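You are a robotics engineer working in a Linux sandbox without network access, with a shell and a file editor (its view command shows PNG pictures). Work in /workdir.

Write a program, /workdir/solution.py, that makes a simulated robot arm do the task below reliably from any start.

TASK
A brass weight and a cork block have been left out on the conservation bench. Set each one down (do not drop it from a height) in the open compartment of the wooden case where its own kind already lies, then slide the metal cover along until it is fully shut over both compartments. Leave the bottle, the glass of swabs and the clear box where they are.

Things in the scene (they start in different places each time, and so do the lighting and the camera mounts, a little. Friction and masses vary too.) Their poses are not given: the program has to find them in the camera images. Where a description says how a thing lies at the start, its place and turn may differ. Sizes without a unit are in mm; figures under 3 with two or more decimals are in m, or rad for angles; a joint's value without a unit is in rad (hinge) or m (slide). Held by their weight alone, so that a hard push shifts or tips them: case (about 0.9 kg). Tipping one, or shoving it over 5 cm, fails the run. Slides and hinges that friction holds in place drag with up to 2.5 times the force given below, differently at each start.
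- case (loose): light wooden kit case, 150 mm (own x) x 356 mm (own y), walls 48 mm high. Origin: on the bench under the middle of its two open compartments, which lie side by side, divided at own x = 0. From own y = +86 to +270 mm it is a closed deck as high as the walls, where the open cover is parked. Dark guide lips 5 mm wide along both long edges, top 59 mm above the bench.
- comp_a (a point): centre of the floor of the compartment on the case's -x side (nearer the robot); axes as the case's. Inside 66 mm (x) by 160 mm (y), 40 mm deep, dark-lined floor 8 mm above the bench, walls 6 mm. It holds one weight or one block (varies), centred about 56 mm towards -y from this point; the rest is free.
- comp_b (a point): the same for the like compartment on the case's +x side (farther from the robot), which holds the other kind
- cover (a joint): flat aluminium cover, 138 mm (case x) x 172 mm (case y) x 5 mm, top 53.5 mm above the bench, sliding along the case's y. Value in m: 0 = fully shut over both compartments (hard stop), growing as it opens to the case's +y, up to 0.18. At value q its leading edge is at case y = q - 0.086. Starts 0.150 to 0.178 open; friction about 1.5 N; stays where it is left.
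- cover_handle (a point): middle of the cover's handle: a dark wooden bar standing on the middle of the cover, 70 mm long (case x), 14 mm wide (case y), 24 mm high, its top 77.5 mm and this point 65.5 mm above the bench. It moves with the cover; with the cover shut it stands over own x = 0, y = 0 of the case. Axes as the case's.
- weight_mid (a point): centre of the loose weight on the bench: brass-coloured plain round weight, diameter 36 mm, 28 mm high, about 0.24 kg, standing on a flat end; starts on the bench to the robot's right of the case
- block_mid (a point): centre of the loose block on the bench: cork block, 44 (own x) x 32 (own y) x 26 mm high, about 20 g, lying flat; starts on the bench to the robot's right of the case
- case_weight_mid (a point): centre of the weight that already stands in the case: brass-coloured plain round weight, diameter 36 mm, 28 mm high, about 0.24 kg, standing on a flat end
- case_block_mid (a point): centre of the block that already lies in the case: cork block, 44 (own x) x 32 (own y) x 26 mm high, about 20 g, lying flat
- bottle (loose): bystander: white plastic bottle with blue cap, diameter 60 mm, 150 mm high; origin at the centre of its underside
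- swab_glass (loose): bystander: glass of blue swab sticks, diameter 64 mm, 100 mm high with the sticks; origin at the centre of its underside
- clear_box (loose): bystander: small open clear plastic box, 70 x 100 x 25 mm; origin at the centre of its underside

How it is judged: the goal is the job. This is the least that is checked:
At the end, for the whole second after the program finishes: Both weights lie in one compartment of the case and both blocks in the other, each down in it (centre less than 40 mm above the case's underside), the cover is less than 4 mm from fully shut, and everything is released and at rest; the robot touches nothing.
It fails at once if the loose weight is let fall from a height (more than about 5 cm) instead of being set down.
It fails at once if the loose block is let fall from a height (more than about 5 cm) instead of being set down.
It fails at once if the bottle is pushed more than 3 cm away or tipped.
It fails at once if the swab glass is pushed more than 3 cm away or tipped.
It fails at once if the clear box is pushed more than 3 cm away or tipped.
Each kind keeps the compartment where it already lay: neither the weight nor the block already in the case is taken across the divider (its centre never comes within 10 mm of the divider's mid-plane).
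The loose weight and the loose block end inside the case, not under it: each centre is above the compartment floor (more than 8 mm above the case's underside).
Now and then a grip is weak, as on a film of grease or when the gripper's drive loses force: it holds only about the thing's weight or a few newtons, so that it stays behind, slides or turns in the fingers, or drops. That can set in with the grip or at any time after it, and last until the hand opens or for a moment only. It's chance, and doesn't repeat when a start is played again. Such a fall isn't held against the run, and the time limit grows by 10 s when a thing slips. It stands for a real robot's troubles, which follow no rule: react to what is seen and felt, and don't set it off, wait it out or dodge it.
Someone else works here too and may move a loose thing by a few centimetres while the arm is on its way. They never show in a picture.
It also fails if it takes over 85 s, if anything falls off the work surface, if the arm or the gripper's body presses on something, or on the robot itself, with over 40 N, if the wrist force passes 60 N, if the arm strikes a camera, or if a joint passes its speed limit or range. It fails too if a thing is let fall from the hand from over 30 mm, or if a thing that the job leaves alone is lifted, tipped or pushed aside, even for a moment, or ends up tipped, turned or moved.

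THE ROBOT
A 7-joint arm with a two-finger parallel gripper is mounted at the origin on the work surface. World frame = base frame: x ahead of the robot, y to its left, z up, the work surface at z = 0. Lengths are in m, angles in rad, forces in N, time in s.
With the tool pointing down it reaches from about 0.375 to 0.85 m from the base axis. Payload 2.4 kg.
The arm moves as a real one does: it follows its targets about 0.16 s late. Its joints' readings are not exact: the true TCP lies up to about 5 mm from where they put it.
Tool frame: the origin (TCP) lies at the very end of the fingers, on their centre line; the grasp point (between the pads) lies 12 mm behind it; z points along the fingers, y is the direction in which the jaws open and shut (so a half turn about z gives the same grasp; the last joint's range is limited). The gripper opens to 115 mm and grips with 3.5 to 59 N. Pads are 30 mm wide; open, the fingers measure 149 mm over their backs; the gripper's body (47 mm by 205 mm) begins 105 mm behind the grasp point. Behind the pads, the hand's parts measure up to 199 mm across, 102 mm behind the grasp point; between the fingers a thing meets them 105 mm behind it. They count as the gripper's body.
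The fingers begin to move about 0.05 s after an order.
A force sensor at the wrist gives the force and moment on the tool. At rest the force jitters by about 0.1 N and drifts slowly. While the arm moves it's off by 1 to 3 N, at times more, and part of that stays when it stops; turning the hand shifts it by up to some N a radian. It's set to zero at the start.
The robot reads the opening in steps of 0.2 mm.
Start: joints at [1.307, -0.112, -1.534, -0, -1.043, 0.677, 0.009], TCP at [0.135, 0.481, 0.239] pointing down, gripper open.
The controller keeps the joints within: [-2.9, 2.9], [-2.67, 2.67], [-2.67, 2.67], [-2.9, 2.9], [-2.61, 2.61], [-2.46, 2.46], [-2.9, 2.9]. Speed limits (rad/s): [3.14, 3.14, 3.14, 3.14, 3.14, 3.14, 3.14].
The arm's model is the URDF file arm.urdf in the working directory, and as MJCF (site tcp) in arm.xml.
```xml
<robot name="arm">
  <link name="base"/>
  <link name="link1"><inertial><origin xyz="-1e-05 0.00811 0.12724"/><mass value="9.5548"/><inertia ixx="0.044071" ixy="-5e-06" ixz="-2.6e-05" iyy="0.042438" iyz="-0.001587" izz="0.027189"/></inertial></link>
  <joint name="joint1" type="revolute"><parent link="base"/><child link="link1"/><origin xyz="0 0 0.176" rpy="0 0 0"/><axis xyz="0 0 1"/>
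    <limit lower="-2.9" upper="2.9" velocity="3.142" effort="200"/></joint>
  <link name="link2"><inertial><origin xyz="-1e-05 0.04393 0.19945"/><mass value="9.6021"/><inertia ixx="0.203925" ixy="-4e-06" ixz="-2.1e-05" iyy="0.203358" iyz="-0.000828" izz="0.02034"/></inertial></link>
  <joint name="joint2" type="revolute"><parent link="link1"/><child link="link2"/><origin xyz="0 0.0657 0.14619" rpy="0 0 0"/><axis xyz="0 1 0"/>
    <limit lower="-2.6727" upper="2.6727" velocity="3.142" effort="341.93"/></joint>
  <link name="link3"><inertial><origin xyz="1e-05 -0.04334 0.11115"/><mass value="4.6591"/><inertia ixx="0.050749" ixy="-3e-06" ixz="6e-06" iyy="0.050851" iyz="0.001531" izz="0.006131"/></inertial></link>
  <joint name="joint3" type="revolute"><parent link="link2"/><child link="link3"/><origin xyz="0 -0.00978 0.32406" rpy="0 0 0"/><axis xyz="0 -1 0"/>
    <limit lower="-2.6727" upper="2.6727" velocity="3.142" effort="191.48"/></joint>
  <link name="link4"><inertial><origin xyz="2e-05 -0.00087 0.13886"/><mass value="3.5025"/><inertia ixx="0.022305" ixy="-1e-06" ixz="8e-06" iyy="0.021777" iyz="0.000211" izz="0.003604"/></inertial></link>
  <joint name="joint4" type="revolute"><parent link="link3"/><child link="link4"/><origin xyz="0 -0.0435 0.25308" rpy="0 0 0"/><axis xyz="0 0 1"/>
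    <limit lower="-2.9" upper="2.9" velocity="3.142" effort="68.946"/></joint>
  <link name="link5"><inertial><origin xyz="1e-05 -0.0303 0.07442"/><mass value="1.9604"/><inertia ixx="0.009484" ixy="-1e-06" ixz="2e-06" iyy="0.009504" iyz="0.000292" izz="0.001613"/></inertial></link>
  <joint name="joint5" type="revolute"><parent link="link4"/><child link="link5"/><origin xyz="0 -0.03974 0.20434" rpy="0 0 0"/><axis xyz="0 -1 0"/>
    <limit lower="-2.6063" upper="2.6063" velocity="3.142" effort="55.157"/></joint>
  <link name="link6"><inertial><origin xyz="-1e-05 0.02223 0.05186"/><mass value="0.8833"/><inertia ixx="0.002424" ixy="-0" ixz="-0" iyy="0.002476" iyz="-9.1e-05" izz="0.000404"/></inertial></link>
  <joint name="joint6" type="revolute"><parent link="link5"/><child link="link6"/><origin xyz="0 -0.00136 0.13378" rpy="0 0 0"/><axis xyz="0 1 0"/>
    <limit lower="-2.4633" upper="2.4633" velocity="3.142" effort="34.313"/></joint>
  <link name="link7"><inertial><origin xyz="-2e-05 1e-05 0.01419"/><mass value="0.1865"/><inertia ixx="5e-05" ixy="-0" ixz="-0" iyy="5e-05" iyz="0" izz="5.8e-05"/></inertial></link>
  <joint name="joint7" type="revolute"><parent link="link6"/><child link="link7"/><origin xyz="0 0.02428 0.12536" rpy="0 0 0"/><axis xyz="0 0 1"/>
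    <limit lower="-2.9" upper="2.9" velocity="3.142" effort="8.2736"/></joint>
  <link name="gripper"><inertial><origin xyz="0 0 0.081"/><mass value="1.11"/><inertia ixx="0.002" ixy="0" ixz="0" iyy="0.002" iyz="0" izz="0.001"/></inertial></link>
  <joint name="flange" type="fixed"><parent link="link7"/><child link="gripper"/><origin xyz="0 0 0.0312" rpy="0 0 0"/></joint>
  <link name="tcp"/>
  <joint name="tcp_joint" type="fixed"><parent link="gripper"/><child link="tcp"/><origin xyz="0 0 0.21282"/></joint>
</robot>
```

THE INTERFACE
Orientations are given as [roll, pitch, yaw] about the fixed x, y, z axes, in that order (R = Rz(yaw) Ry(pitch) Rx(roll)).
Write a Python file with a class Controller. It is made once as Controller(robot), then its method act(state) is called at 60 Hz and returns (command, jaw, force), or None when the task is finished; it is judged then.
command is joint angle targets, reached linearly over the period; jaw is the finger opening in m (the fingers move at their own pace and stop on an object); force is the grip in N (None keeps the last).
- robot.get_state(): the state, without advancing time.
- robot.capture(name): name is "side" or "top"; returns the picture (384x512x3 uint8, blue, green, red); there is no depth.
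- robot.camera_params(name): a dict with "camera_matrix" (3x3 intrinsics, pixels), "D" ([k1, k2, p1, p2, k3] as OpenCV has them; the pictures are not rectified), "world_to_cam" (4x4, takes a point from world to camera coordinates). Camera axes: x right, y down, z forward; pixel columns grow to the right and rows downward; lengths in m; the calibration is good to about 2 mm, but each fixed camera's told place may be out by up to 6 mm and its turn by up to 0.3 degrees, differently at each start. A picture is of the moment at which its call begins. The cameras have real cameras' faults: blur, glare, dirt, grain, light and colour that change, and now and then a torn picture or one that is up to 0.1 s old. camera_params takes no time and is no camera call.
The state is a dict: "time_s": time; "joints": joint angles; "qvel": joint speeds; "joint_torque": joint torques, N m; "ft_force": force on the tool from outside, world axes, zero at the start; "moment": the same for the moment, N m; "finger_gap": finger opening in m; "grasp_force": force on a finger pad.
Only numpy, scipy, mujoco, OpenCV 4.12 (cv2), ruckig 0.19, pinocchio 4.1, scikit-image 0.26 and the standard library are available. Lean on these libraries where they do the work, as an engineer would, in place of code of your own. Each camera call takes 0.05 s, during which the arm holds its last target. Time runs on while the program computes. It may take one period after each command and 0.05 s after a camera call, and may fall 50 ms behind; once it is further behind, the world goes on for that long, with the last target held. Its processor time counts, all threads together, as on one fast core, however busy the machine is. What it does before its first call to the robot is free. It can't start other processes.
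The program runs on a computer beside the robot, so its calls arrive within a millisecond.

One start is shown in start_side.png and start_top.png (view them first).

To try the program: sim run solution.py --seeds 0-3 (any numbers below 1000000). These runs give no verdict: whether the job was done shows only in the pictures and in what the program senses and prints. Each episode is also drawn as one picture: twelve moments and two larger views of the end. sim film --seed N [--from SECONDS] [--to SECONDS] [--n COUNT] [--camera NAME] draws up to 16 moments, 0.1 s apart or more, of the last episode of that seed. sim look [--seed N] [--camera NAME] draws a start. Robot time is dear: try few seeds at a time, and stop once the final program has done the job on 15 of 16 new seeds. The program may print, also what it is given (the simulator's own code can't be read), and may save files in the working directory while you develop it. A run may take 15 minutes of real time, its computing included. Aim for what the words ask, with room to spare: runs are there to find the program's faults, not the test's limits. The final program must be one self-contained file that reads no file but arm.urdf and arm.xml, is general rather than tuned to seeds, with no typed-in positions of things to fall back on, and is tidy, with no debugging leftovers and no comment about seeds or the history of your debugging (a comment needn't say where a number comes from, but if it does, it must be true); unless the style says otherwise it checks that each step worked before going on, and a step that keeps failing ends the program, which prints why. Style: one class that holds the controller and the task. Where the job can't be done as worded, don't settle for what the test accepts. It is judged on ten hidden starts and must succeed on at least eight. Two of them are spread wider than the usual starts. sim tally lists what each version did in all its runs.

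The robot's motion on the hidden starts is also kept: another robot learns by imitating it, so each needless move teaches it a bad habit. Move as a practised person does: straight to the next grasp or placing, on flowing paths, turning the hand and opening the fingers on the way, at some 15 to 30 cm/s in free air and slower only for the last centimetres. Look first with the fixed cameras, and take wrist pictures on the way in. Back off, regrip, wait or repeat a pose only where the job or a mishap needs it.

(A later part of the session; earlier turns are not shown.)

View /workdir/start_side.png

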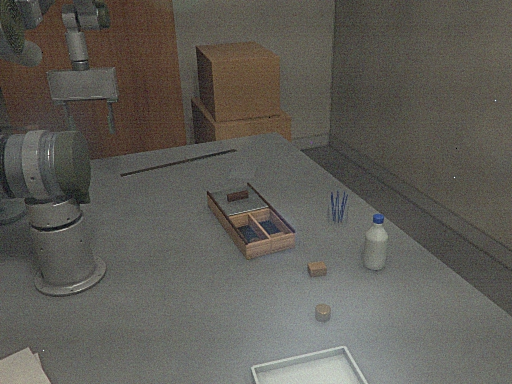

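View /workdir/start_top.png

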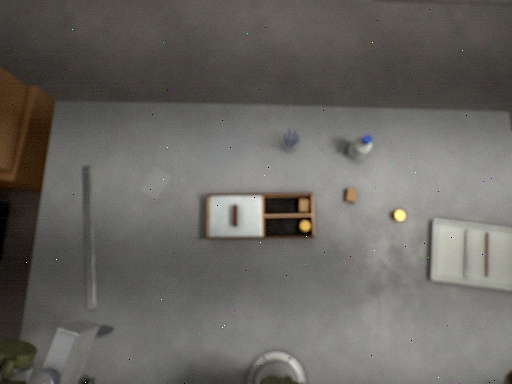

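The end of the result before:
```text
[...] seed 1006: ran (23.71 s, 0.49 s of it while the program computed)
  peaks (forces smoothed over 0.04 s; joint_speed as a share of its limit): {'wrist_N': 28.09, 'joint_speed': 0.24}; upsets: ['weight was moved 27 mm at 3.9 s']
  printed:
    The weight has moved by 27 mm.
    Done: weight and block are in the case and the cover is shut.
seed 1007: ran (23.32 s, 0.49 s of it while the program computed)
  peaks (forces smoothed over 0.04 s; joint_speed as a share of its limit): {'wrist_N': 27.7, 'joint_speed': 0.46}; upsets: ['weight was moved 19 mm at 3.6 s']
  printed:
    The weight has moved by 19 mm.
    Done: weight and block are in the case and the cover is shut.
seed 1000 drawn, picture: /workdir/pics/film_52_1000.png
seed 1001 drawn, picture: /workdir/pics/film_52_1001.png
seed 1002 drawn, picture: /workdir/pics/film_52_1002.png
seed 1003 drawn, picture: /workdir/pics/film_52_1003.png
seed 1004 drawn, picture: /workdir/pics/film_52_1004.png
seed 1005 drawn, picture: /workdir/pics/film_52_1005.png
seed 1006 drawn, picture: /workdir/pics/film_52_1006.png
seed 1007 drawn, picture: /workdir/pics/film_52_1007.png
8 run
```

```bash
cd /workdir; cat > fm.py <<'E'
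import cv2,numpy as np,sys
rows=[]
for f in sys.argv[2:]:
    im=cv2.imread(f); t=lambda k:cv2.resize(im[k//4*225:k//4*225+225,k%4*300:k%4*300+300][85:200,100:250],(313,240),interpolation=2)
    r=np.hstack([t(0),t(8),t(11),cv2.resize(im[675+130:675+330,180:520],(408,240)),cv2.resize(im[675+190:675+340,600+220:600+480],(416,240),interpolation=2)]); cv2.putText(r,f[-8:-4],(3,20),0,.7,(0,255,0),2); rows.append(r)
cv2.imwrite(sys.argv[1],np.vstack(rows))
E
python3 fm.py pics/v1.png pics/film_52_100*.png
```

View /workdir/pics/v1.png

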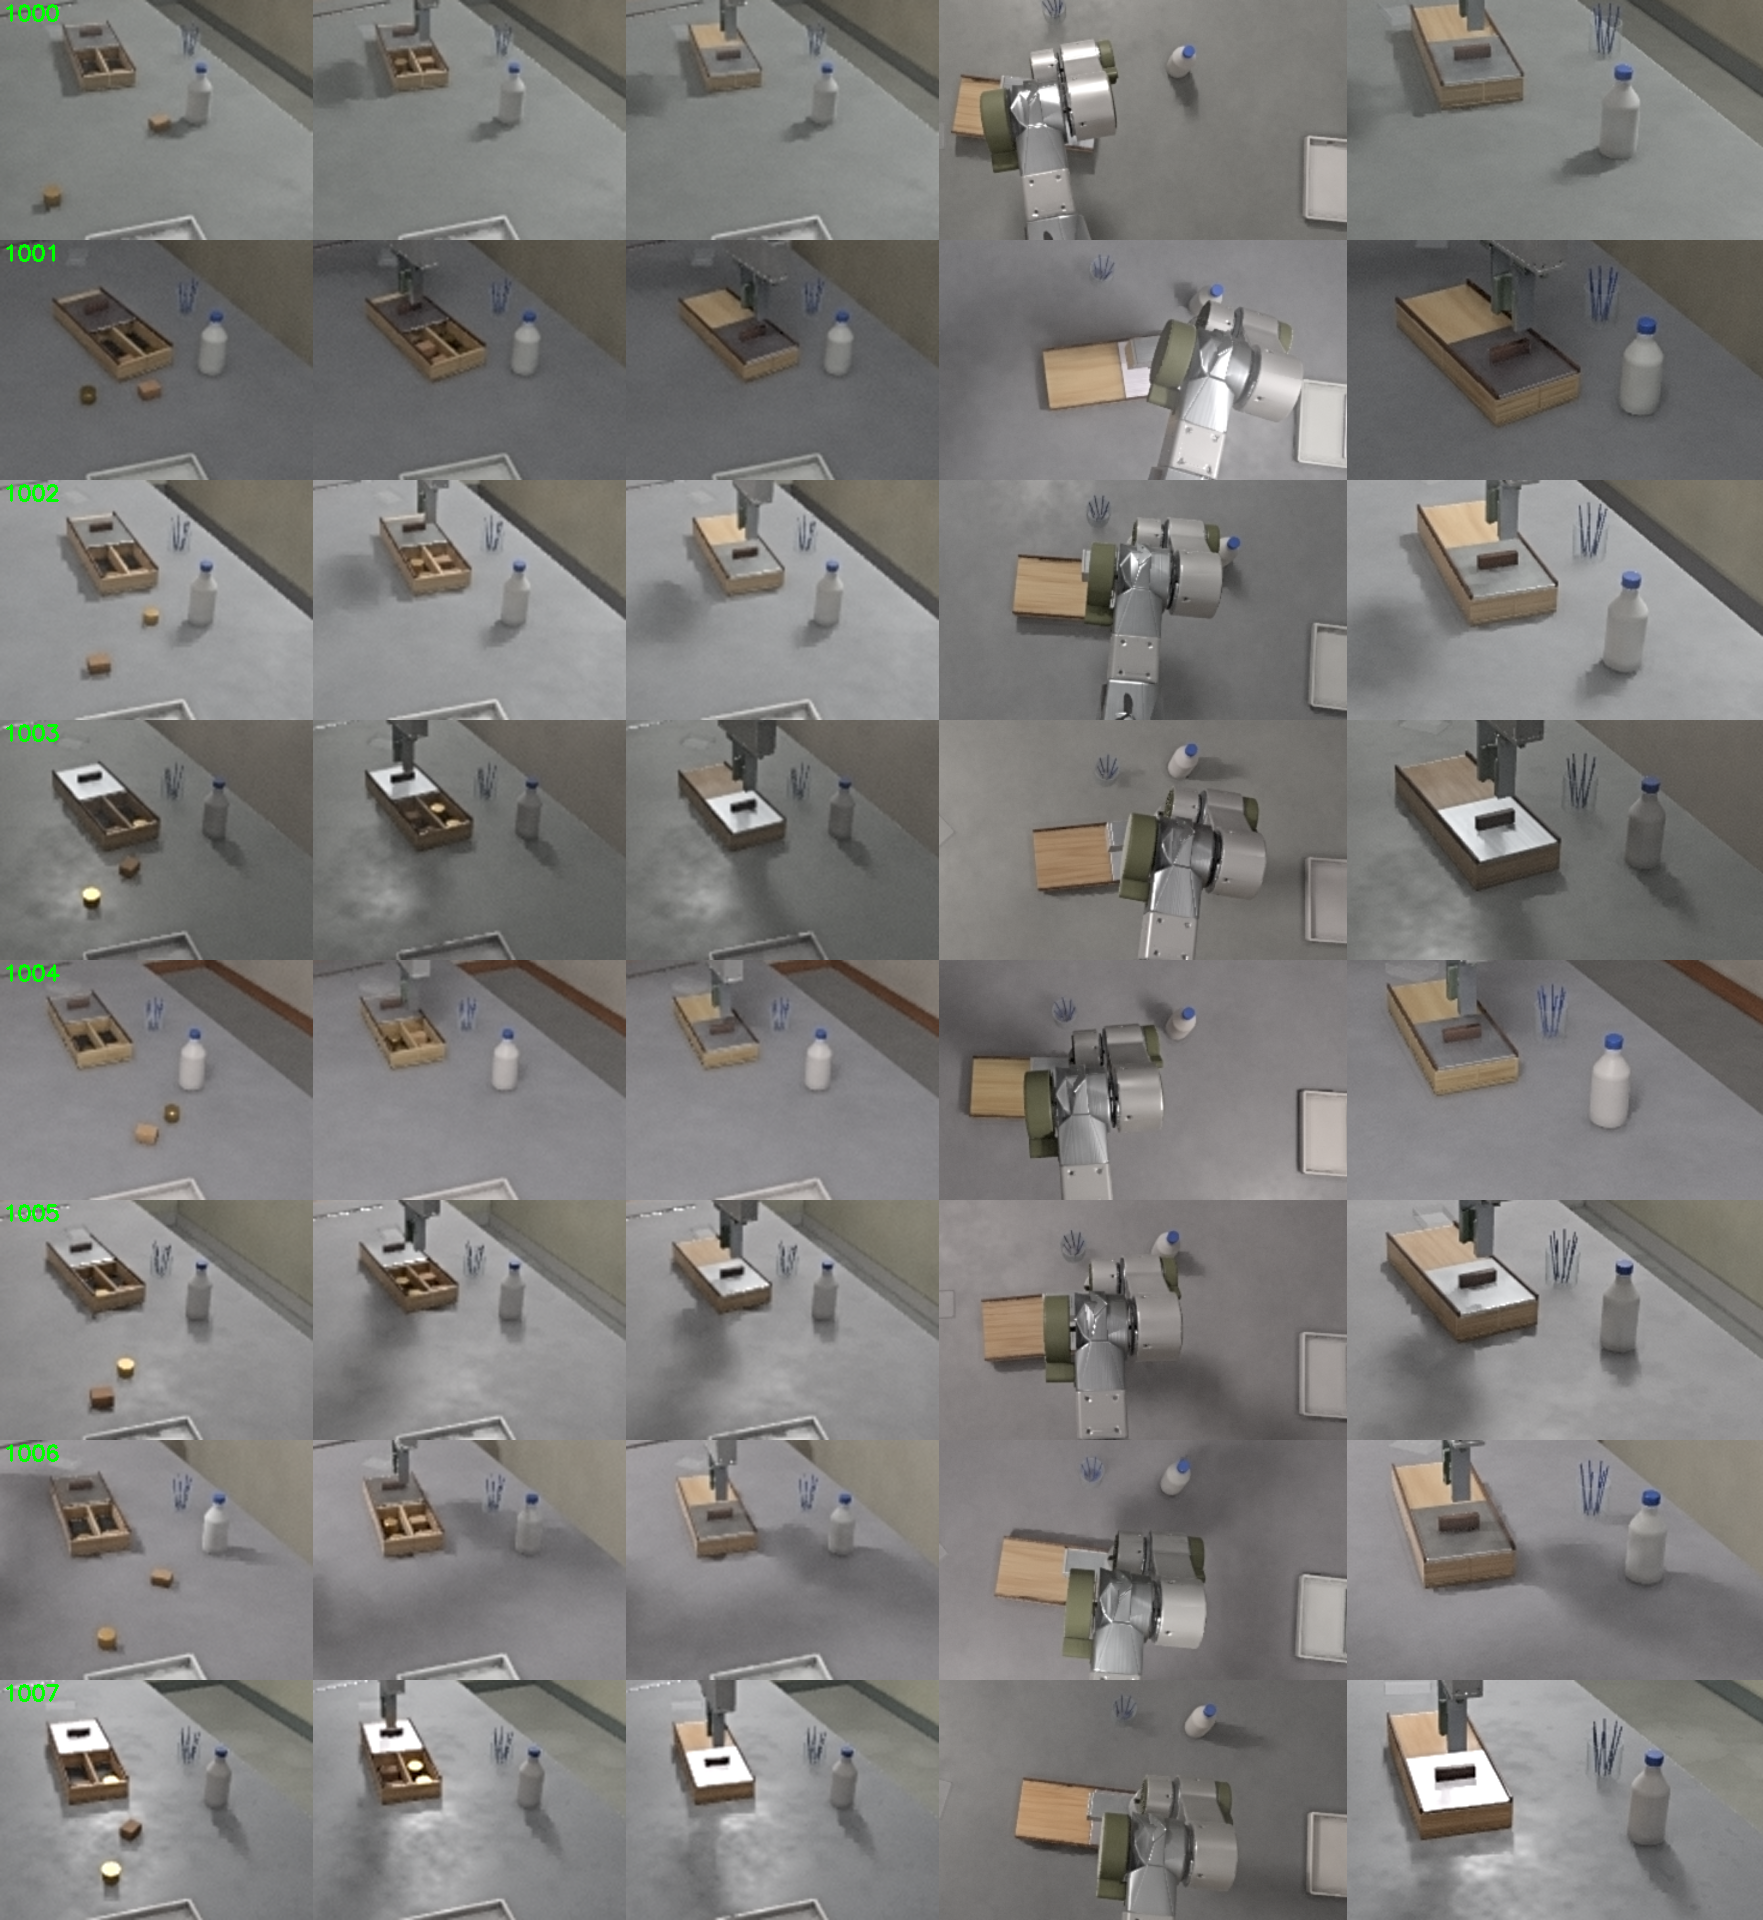

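```bash
cd /workdir; sim run solution.py --seeds 1008-1015 | tee r2.txt | grep -v drawn; python3 fm.py pics/v2.png $(grep -o '/workdir/pics/.*png' r2.txt)
```

View /workdir/pics/v2.png

```text
seed 1008: ran (25.54 s, 0.41 s of it while the program computed)
  peaks (forces smoothed over 0.04 s; joint_speed as a share of its limit): {'wrist_N': 27.86, 'joint_speed': 0.19}; upsets: ['weight was moved 19 mm at 4.2 s']
  printed:
    The weight has moved by 18 mm.
    Done: weight and block are in the case and the cover is shut.
seed 1009: ran (23.45 s, 0.47 s of it while the program computed)
  peaks (forces smoothed over 0.04 s; joint_speed as a share of its limit): {'wrist_N': 27.39, 'joint_speed': 0.28}; upsets: ['weight was moved 32 mm at 3.4 s']
  printed:
    The weight has moved by 31 mm.
    Done: weight and block are in the case and the cover is shut.
seed 1010: ran (23.06 s, 0.41 s of it while the program computed)
  peaks (forces smoothed over 0.04 s; joint_speed as a share of its limit): {'wrist_N': 29.39, 'joint_speed': 0.23}
  printed:
    Done: weight and block are in the case and the cover is shut.
seed 1011: ran (22.4 s, 0.48 s of it while the program computed)
  peaks (forces smoothed over 0.04 s; joint_speed as a share of its limit): {'wrist_N': 27.67, 'joint_speed': 0.3}; upsets: ['weight was moved 32 mm at 3.3 s']
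  printed:
    The weight has moved by 33 mm.
    Done: weight and block are in the case and the cover is shut.
seed 1012: ran (24.35 s, 0.48 s of it while the program computed)
  peaks (forces smoothed over 0.04 s; joint_speed as a share of its limit): {'wrist_N': 28.43, 'joint_speed': 0.23}
  printed:
    Done: weight and block are in the case and the cover is shut.
seed 1013: ran (22.63 s, 0.47 s of it while the program computed)
  peaks (forces smoothed over 0.04 s; joint_speed as a share of its limit): {'wrist_N': 27.45, 'joint_speed': 0.46}; upsets: ['weight was moved 30 mm at 3.5 s']
  printed:
    The weight has moved by 30 mm.
    Done: weight and block are in the case and the cover is shut.
seed 1014: ran (22.04 s, 0.42 s of it while the program computed)
  peaks (forces smoothed over 0.04 s; joint_speed as a share of its limit): {'wrist_N': 28.16, 'joint_speed': 0.21}
  printed:
    Done: weight and block are in the case and the cover is shut.
seed 1015: ran (23.53 s, 0.48 s of it while the program computed)
  peaks (forces smoothed over 0.04 s; joint_speed as a share of its limit): {'wrist_N': 27.16, 'joint_speed': 0.52}; upsets: ['weight was moved 29 mm at 3.8 s']
  printed:
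    The weight has moved by 28 mm.
    Done: weight and block are in the case and the cover is shut.
8 run
```

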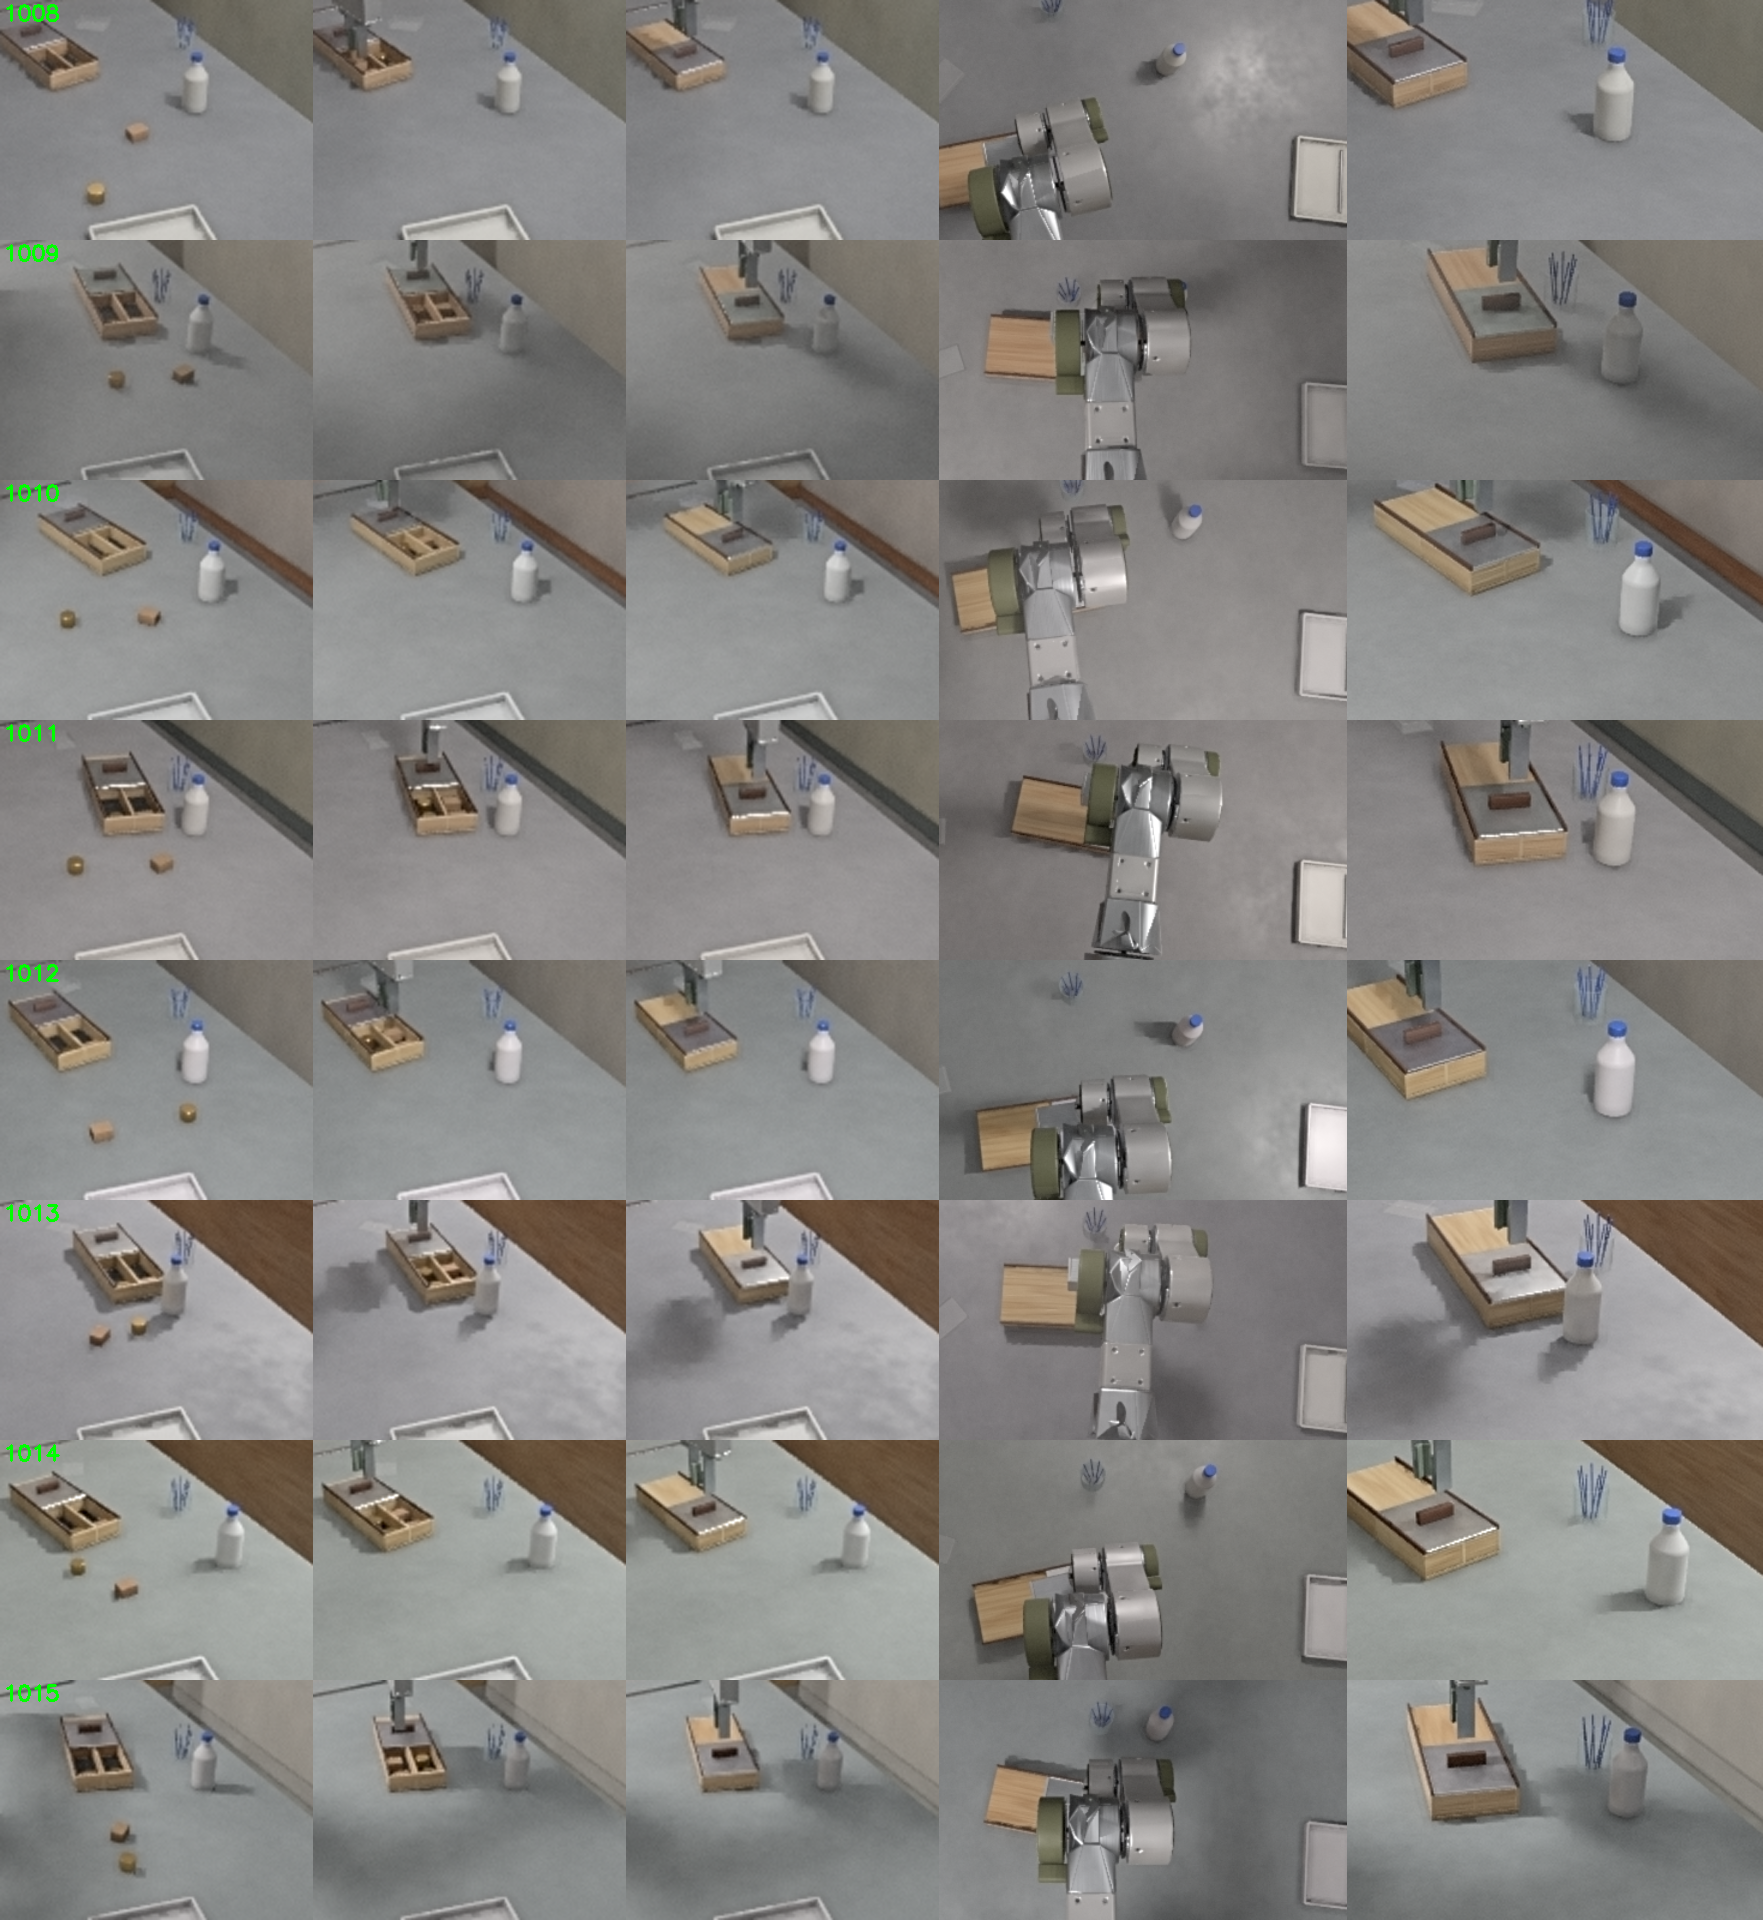

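```bash
cd /workdir; for s in $(seq 1000 1015); do sim film --seed $s --from 11.8 --to 12.6 --n 2 --camera top; done > r3.txt; python3 - <<'E'
import cv2,numpy as np,re
T=[]
for f in re.findall(r'/workdir/\S+png',open('r3.txt').read()):
    im=cv2.imread(f); h=im.shape[0]; w=h*4//3; im=im[:,w:2*w] if im.shape[1]>=2*w else im
    t=cv2.resize(im[int(.3*h):int(.7*h),int(.33*w):int(.73*w)],(480,360),interpolation=2); cv2.putText(t,f[-8:-4],(3,20),0,.7,(0,255,0),2); T.append(t)
print(im.shape); cv2.imwrite('pics/v3.png',np.vstack([np.hstack(T[i:i+4]) for i in range(0,16,4)]))
E
sim tally solution.py | tail -25; sed -n '/def _weight_well/,$p' solution.py | head -120; wc -l solution.py
```

View /workdir/pics/v3.png

```text
(450, 600, 3)
versions 1-3: 25 runs
version 4, dev.py: 2 runs, on seeds 0-1; peak wrist force 6 N, highest fall 0 mm, largest shift of a thing to be left alone 6 mm
version 5, dev.py: 2 runs, on seeds 0-1; peak wrist force 30 N, highest fall 0 mm, largest shift of a thing to be left alone 0 mm
version 6, dev.py: 4 runs, on seeds 2-5; peak wrist force 28 N, highest fall 0 mm, largest shift of a thing to be left alone 0 mm
version 7, ia.py: 1 runs, on seeds 6; peak wrist force 27 N, highest fall 0 mm, largest shift of a thing to be left alone 0 mm
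version 8, ib.py: 1 runs, on seeds 7; peak wrist force 28 N, highest fall 0 mm, largest shift of a thing to be left alone 0 mm
version 9, ia.py: 1 runs, on seeds 8; peak wrist force 28 N, highest fall 9 mm, largest shift of a thing to be left alone 0 mm
version 10, ib.py: 1 runs, on seeds 9; peak wrist force 28 N, highest fall 8 mm, largest shift of a thing to be left alone 0 mm
version 11, ib.py: 1 runs, on seeds 10; peak wrist force 44 N, highest fall 1 mm, largest shift of a thing to be left alone 0 mm
version 12, dev.py: 4 runs, on seeds 20-23; peak wrist force 29 N, highest fall 0 mm, largest shift of a thing to be left alone 0 mm
version 13, ib.py: 1 runs, on seeds 10; peak wrist force 18 N, highest fall 2 mm, largest shift of a thing to be left alone 0 mm
version 14, ib.py: 1 runs, on seeds 11; peak wrist force 27 N, highest fall 2 mm, largest shift of a thing to be left alone 0 mm
version 15, solution.py as it stands: 16 runs, on seeds 1000-1015; peak wrist force 29 N, highest fall 0 mm, largest shift of a thing to be left alone 0 mm
    def _weight_well(self, top, colours):
        """Own x of the compartment with the weight in it, told by hue and by shape."""
        evidence = 0.0
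        for x in (-WELL_X, WELL_X):
            xy = self._to_world(self.case, [x, RESIDENT_Y, 0])[:2]
            weight, block = (self._fit_item([top], self.postures[kind][0], xy, FLOOR_Z, yaw=self.case[2])
                             for kind in ("weight", "block"))
            evidence += np.sign(x) * (self._hue(colours[f"resident{x:+} top"]) / 8
                                      + (weight.score - block.score) / 0.15)
        return np.copysign(WELL_X, evidence)

    def _find_bystanders(self, views):
        """The bottle by its blue cap and the glass by its blue sticks."""
        for name, (_, _, blue_z) in BYSTANDERS.items():
            maps = [self._colour_map([view], blue_z, -1) for view in views]
            blue = np.minimum(*maps) + 0.2 * sum(maps)
            blue[np.hypot(MAP_X[:, None], MAP_Y) < 0.3] = 0
            for x, y in self.bystanders.values():
                blue[np.hypot(MAP_X[:, None] - x, MAP_Y - y) < 0.08] = 0
            _, strength, _, (j, i) = cv2.minMaxLoc(blue)
            if strength > 0.02:
                self.bystanders[name] = np.array([MAP_X[i], MAP_Y[j]])

    def _measure_case(self, views):
        """Measure the case's pose and the cover's opening afresh.  True if they were made out."""
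        best = self._fit(views, self.case_model, self.case, [2, 1, 0, 0])
        if best.score < 0.7:
            for opening in (0.0, 0.04, 0.08, 0.12, 0.16):
                rough = self._spot_case(views[1], np.r_[self.case[:3], opening], [0], 18)
                fit = self._fit(views, self.case_model, rough, [2, 1, 0, 0])
                best = max(best, fit, key=lambda f: f.score)
        if best.score > 0.55:
            self.case = best.pose
        return best.score > 0.55

    def _track_case(self, views):
        """Check the case's pose and follow it if it has been moved.  True if so."""
        fit = self._fit(views, self.case_model, self.case, [1.5])
        change = (fit.pose - self.case) * [1, 1, 0.1, 0]
        if not fit.terms or (fit.score > 0.6 and np.linalg.norm(change) < MOVED):
            return False
        rough = self._spot_case(views[0], self.case, np.radians([-16, -8, 0, 8, 16]), 18)
        found = self._fit(views, self.case_model, rough, [2, 1, 1, 1.5])
        change = (found.pose - self.case) * [1, 1, 0.1, 0]
        if found.score < max(fit.score + 0.02, 0.6) or np.linalg.norm(change) < MOVED:
            return False
        print(f"The case has moved by {1000 * np.linalg.norm(change):.0f} mm.")
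        self.case[:3] = found.pose[:3]
        return True

    def _track_item(self, item, views):
        """Check the item's pose and follow it if it has been moved.  True if so."""
        if item.z:
            return False
        before = item.pose
        fit = self._fit_item(views, item.model, before[:2], 0, self._loose(item), before[2])
        change = (fit.pose - before) * [1, 1, 0.025]
        if not fit.terms or (self._is_item(fit) and np.linalg.norm(change) < MOVED):
            return False
        if not self._search_bench(item, views, after_fall=False):
            return False
        change = item.pose - before
        change[2] = 0.025 * np.sin(change[2])
        if np.linalg.norm(change) < MOVED:
            item.pose = before
            return False
        print(f"The {item.kind} has moved by {1000 * np.linalg.norm(change[:2]):.0f} mm.")
        return True

    @staticmethod
    def _is_item(fit):
        """Whether a fit explains the picture with something warmer than the bench."""
        faces = [colour[1] for term in fit.terms for label, colour in term.colours.items()
                 if label in fit.model.labels]
        return fit.score > 0.62 and max(faces) > 0.15

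    def _search_bench(self, item, views, after_fall):
        """Look for the item on the bench around its last place.  True if found."""
        neighbours = self._loose(item)
        models = self.postures[item.kind] if after_fall else [item.model]
        for other in neighbours:
            fit = self._fit_item(views, other.model, other.pose[:2], yaw=other.pose[2])
            if self._is_item(fit):
                other.pose = fit.pose
        for xy in self._warm_spots(views, item.pose[:2], 0.6 if after_fall else 0.09, 2, neighbours):
            fits = [self._fit_item(views, model, xy, 0, neighbours) for model in models]
            fit = max(fits, key=lambda f: f.score + 0.02 * (f is fits[0]))
            if after_fall and neighbours:
                rival = self._fit_item(views, neighbours[0].model, xy)
                if rival.score > fit.score + 0.05:
                    neighbours[0].pose = rival.pose
                    continue
            if self._is_item(fit):
                item.pose, item.model, item.z = fit.pose, fit.model, 0.0
                return True
        return False

    def _case_patch(self, view):
        """The warmth of the case from above, over CASE_GRID in its own frame."""
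        points = self._to_world(self.case, np.dstack([CASE_GRID, np.full(CASE_GRID.shape[:2], 0.04)]))
        pixels = self._project(view.cam, points).astype(np.float32)
        return SimpleNamespace(warmth=cv2.remap(view.image[..., 1], pixels, None, cv2.INTER_LINEAR),
                               seen=cv2.remap(view.seen, pixels, None, cv2.INTER_NEAREST))

    def _remember_case(self, view):
        now = self._case_patch(view)
        visible = now.seen > 0
        self.case_look.warmth[visible], self.case_look.seen[visible] = now.warmth[visible], 1

    def _search_case(self, item, views):
        """Look for the item in or on the case, by what is new there.  True if found."""
        model = self.postures[item.kind][0]
        now, then = self._case_patch(views[0]), self.case_look
        new = np.maximum(now.warmth - cv2.dilate(then.warmth, np.ones((5, 5), np.uint8)), 0)
        _, strength, _, (j, i) = cv2.minMaxLoc(cv2.GaussianBlur(new * now.seen * then.seen, (0, 0), 5))
        if self._search_stacked(item, model, views[1], 0.7 if strength > 0.2 else 0.45):
            return True
        if strength < 0.1:
            return False
        xy = self._to_world(self.case, [*CASE_GRID[i, j], 0])[:2]
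1043 solution.py
```

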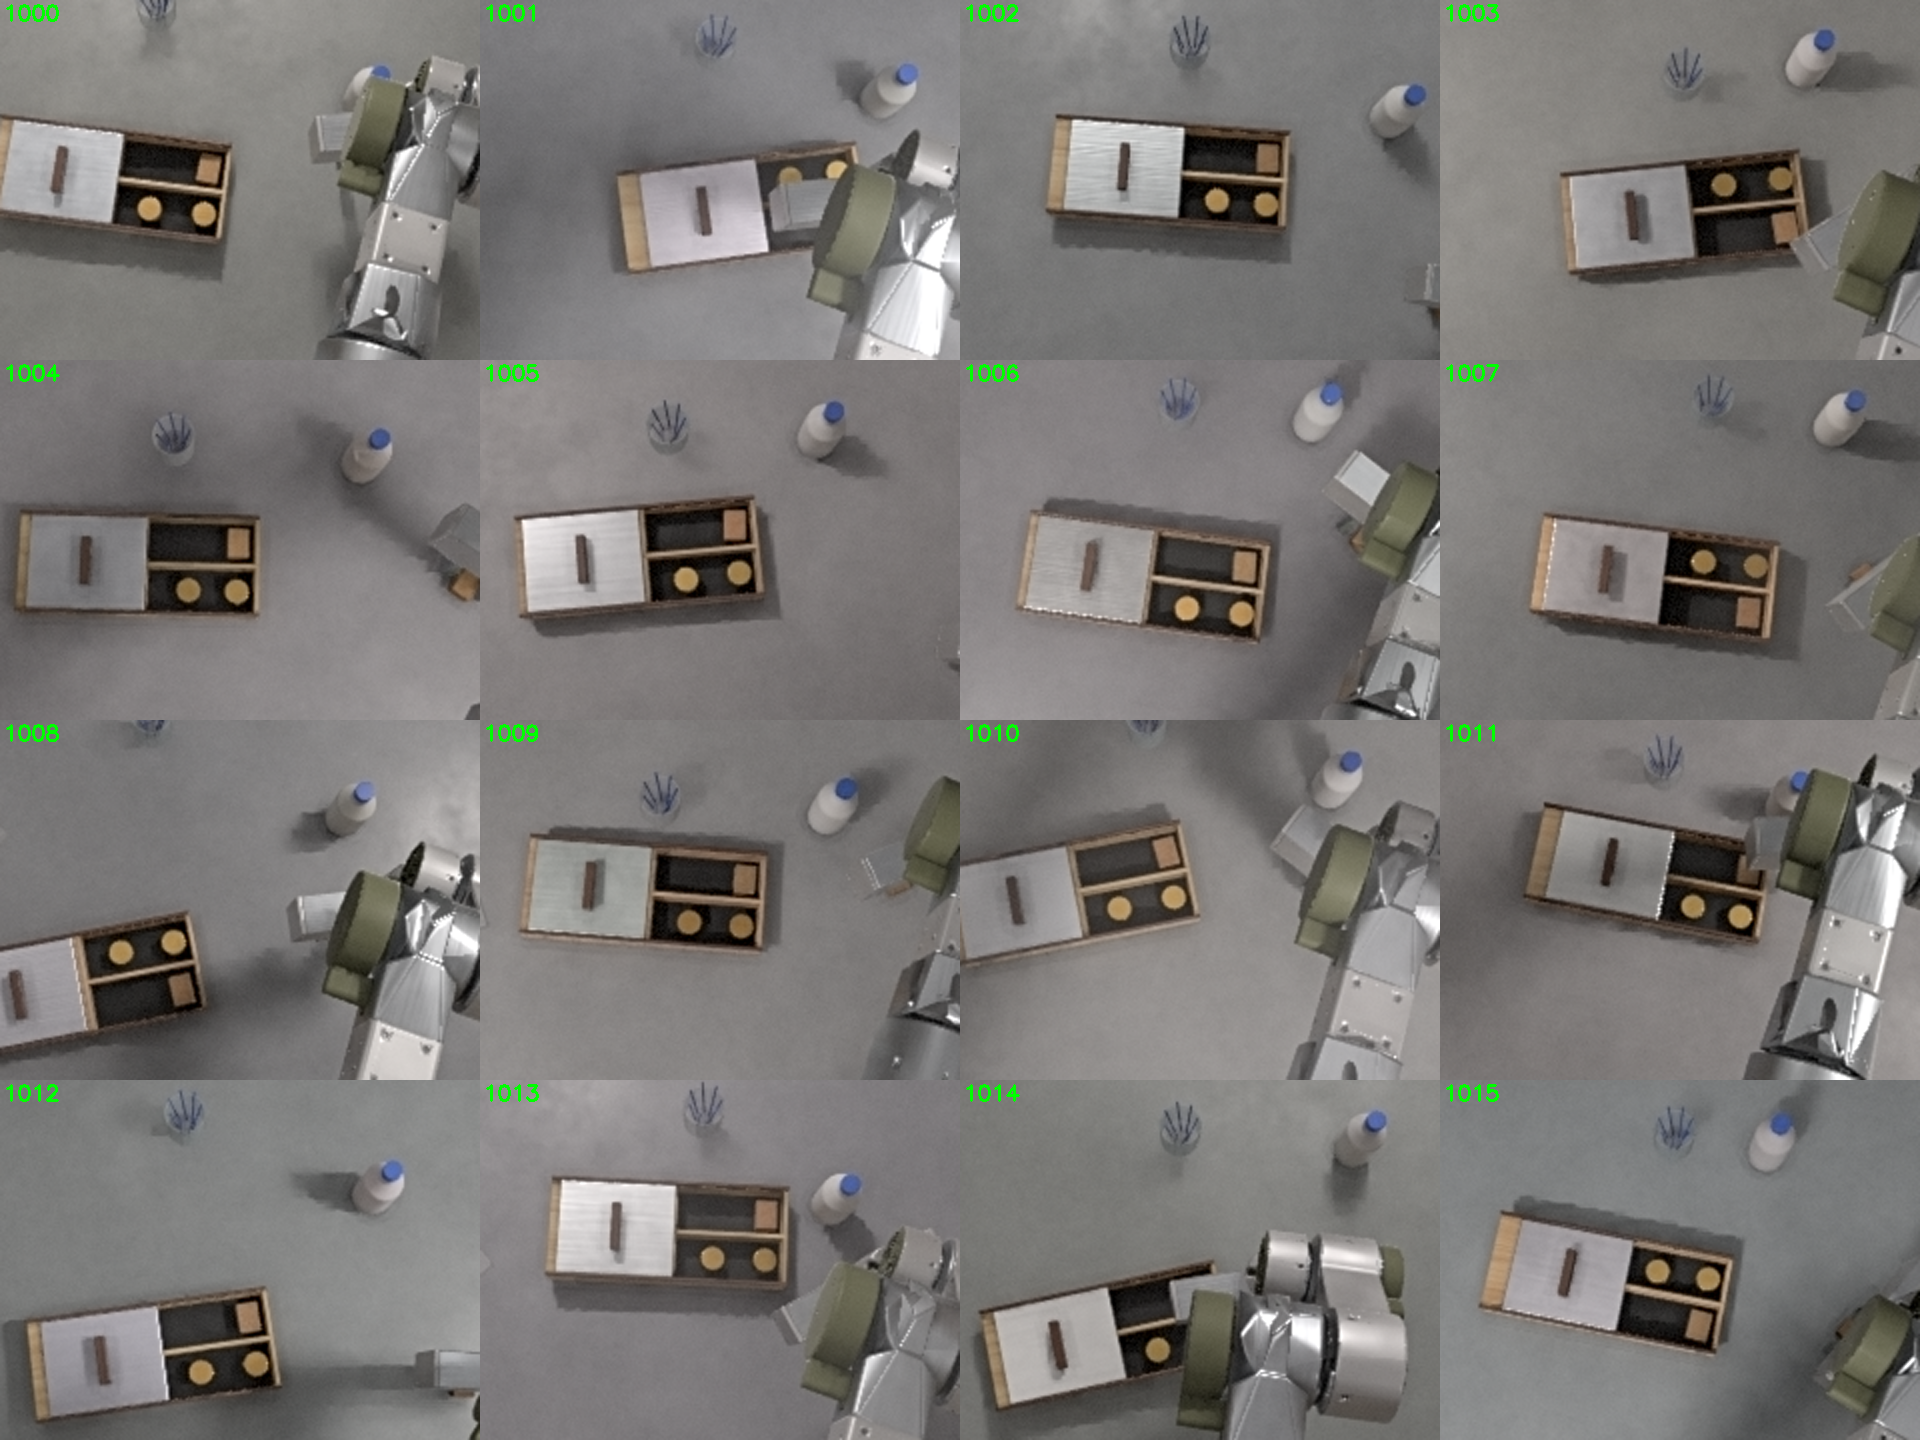

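```bash
cd /workdir; f=$(sim film --seed 1014 --from 0 --to 11.3 --n 2 --camera top | grep -o '/workdir.*png'); cp $f pics/v4.png; mkdir -p dev_files; mv data logs *.pkl r?.txt $(ls *.py | grep -v '^solution.py$') dev_files/; rm -rf __pycache__; ls
```

View /workdir/pics/v4.png

```text
arm.urdf
arm.xml
dev_files
pics
solution.py
start_side.png
start_top.png
```

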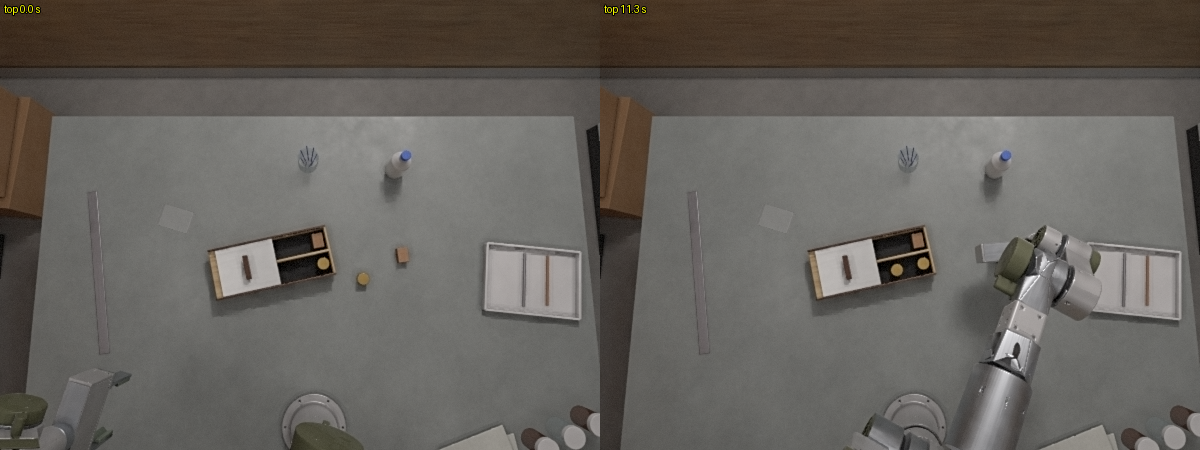

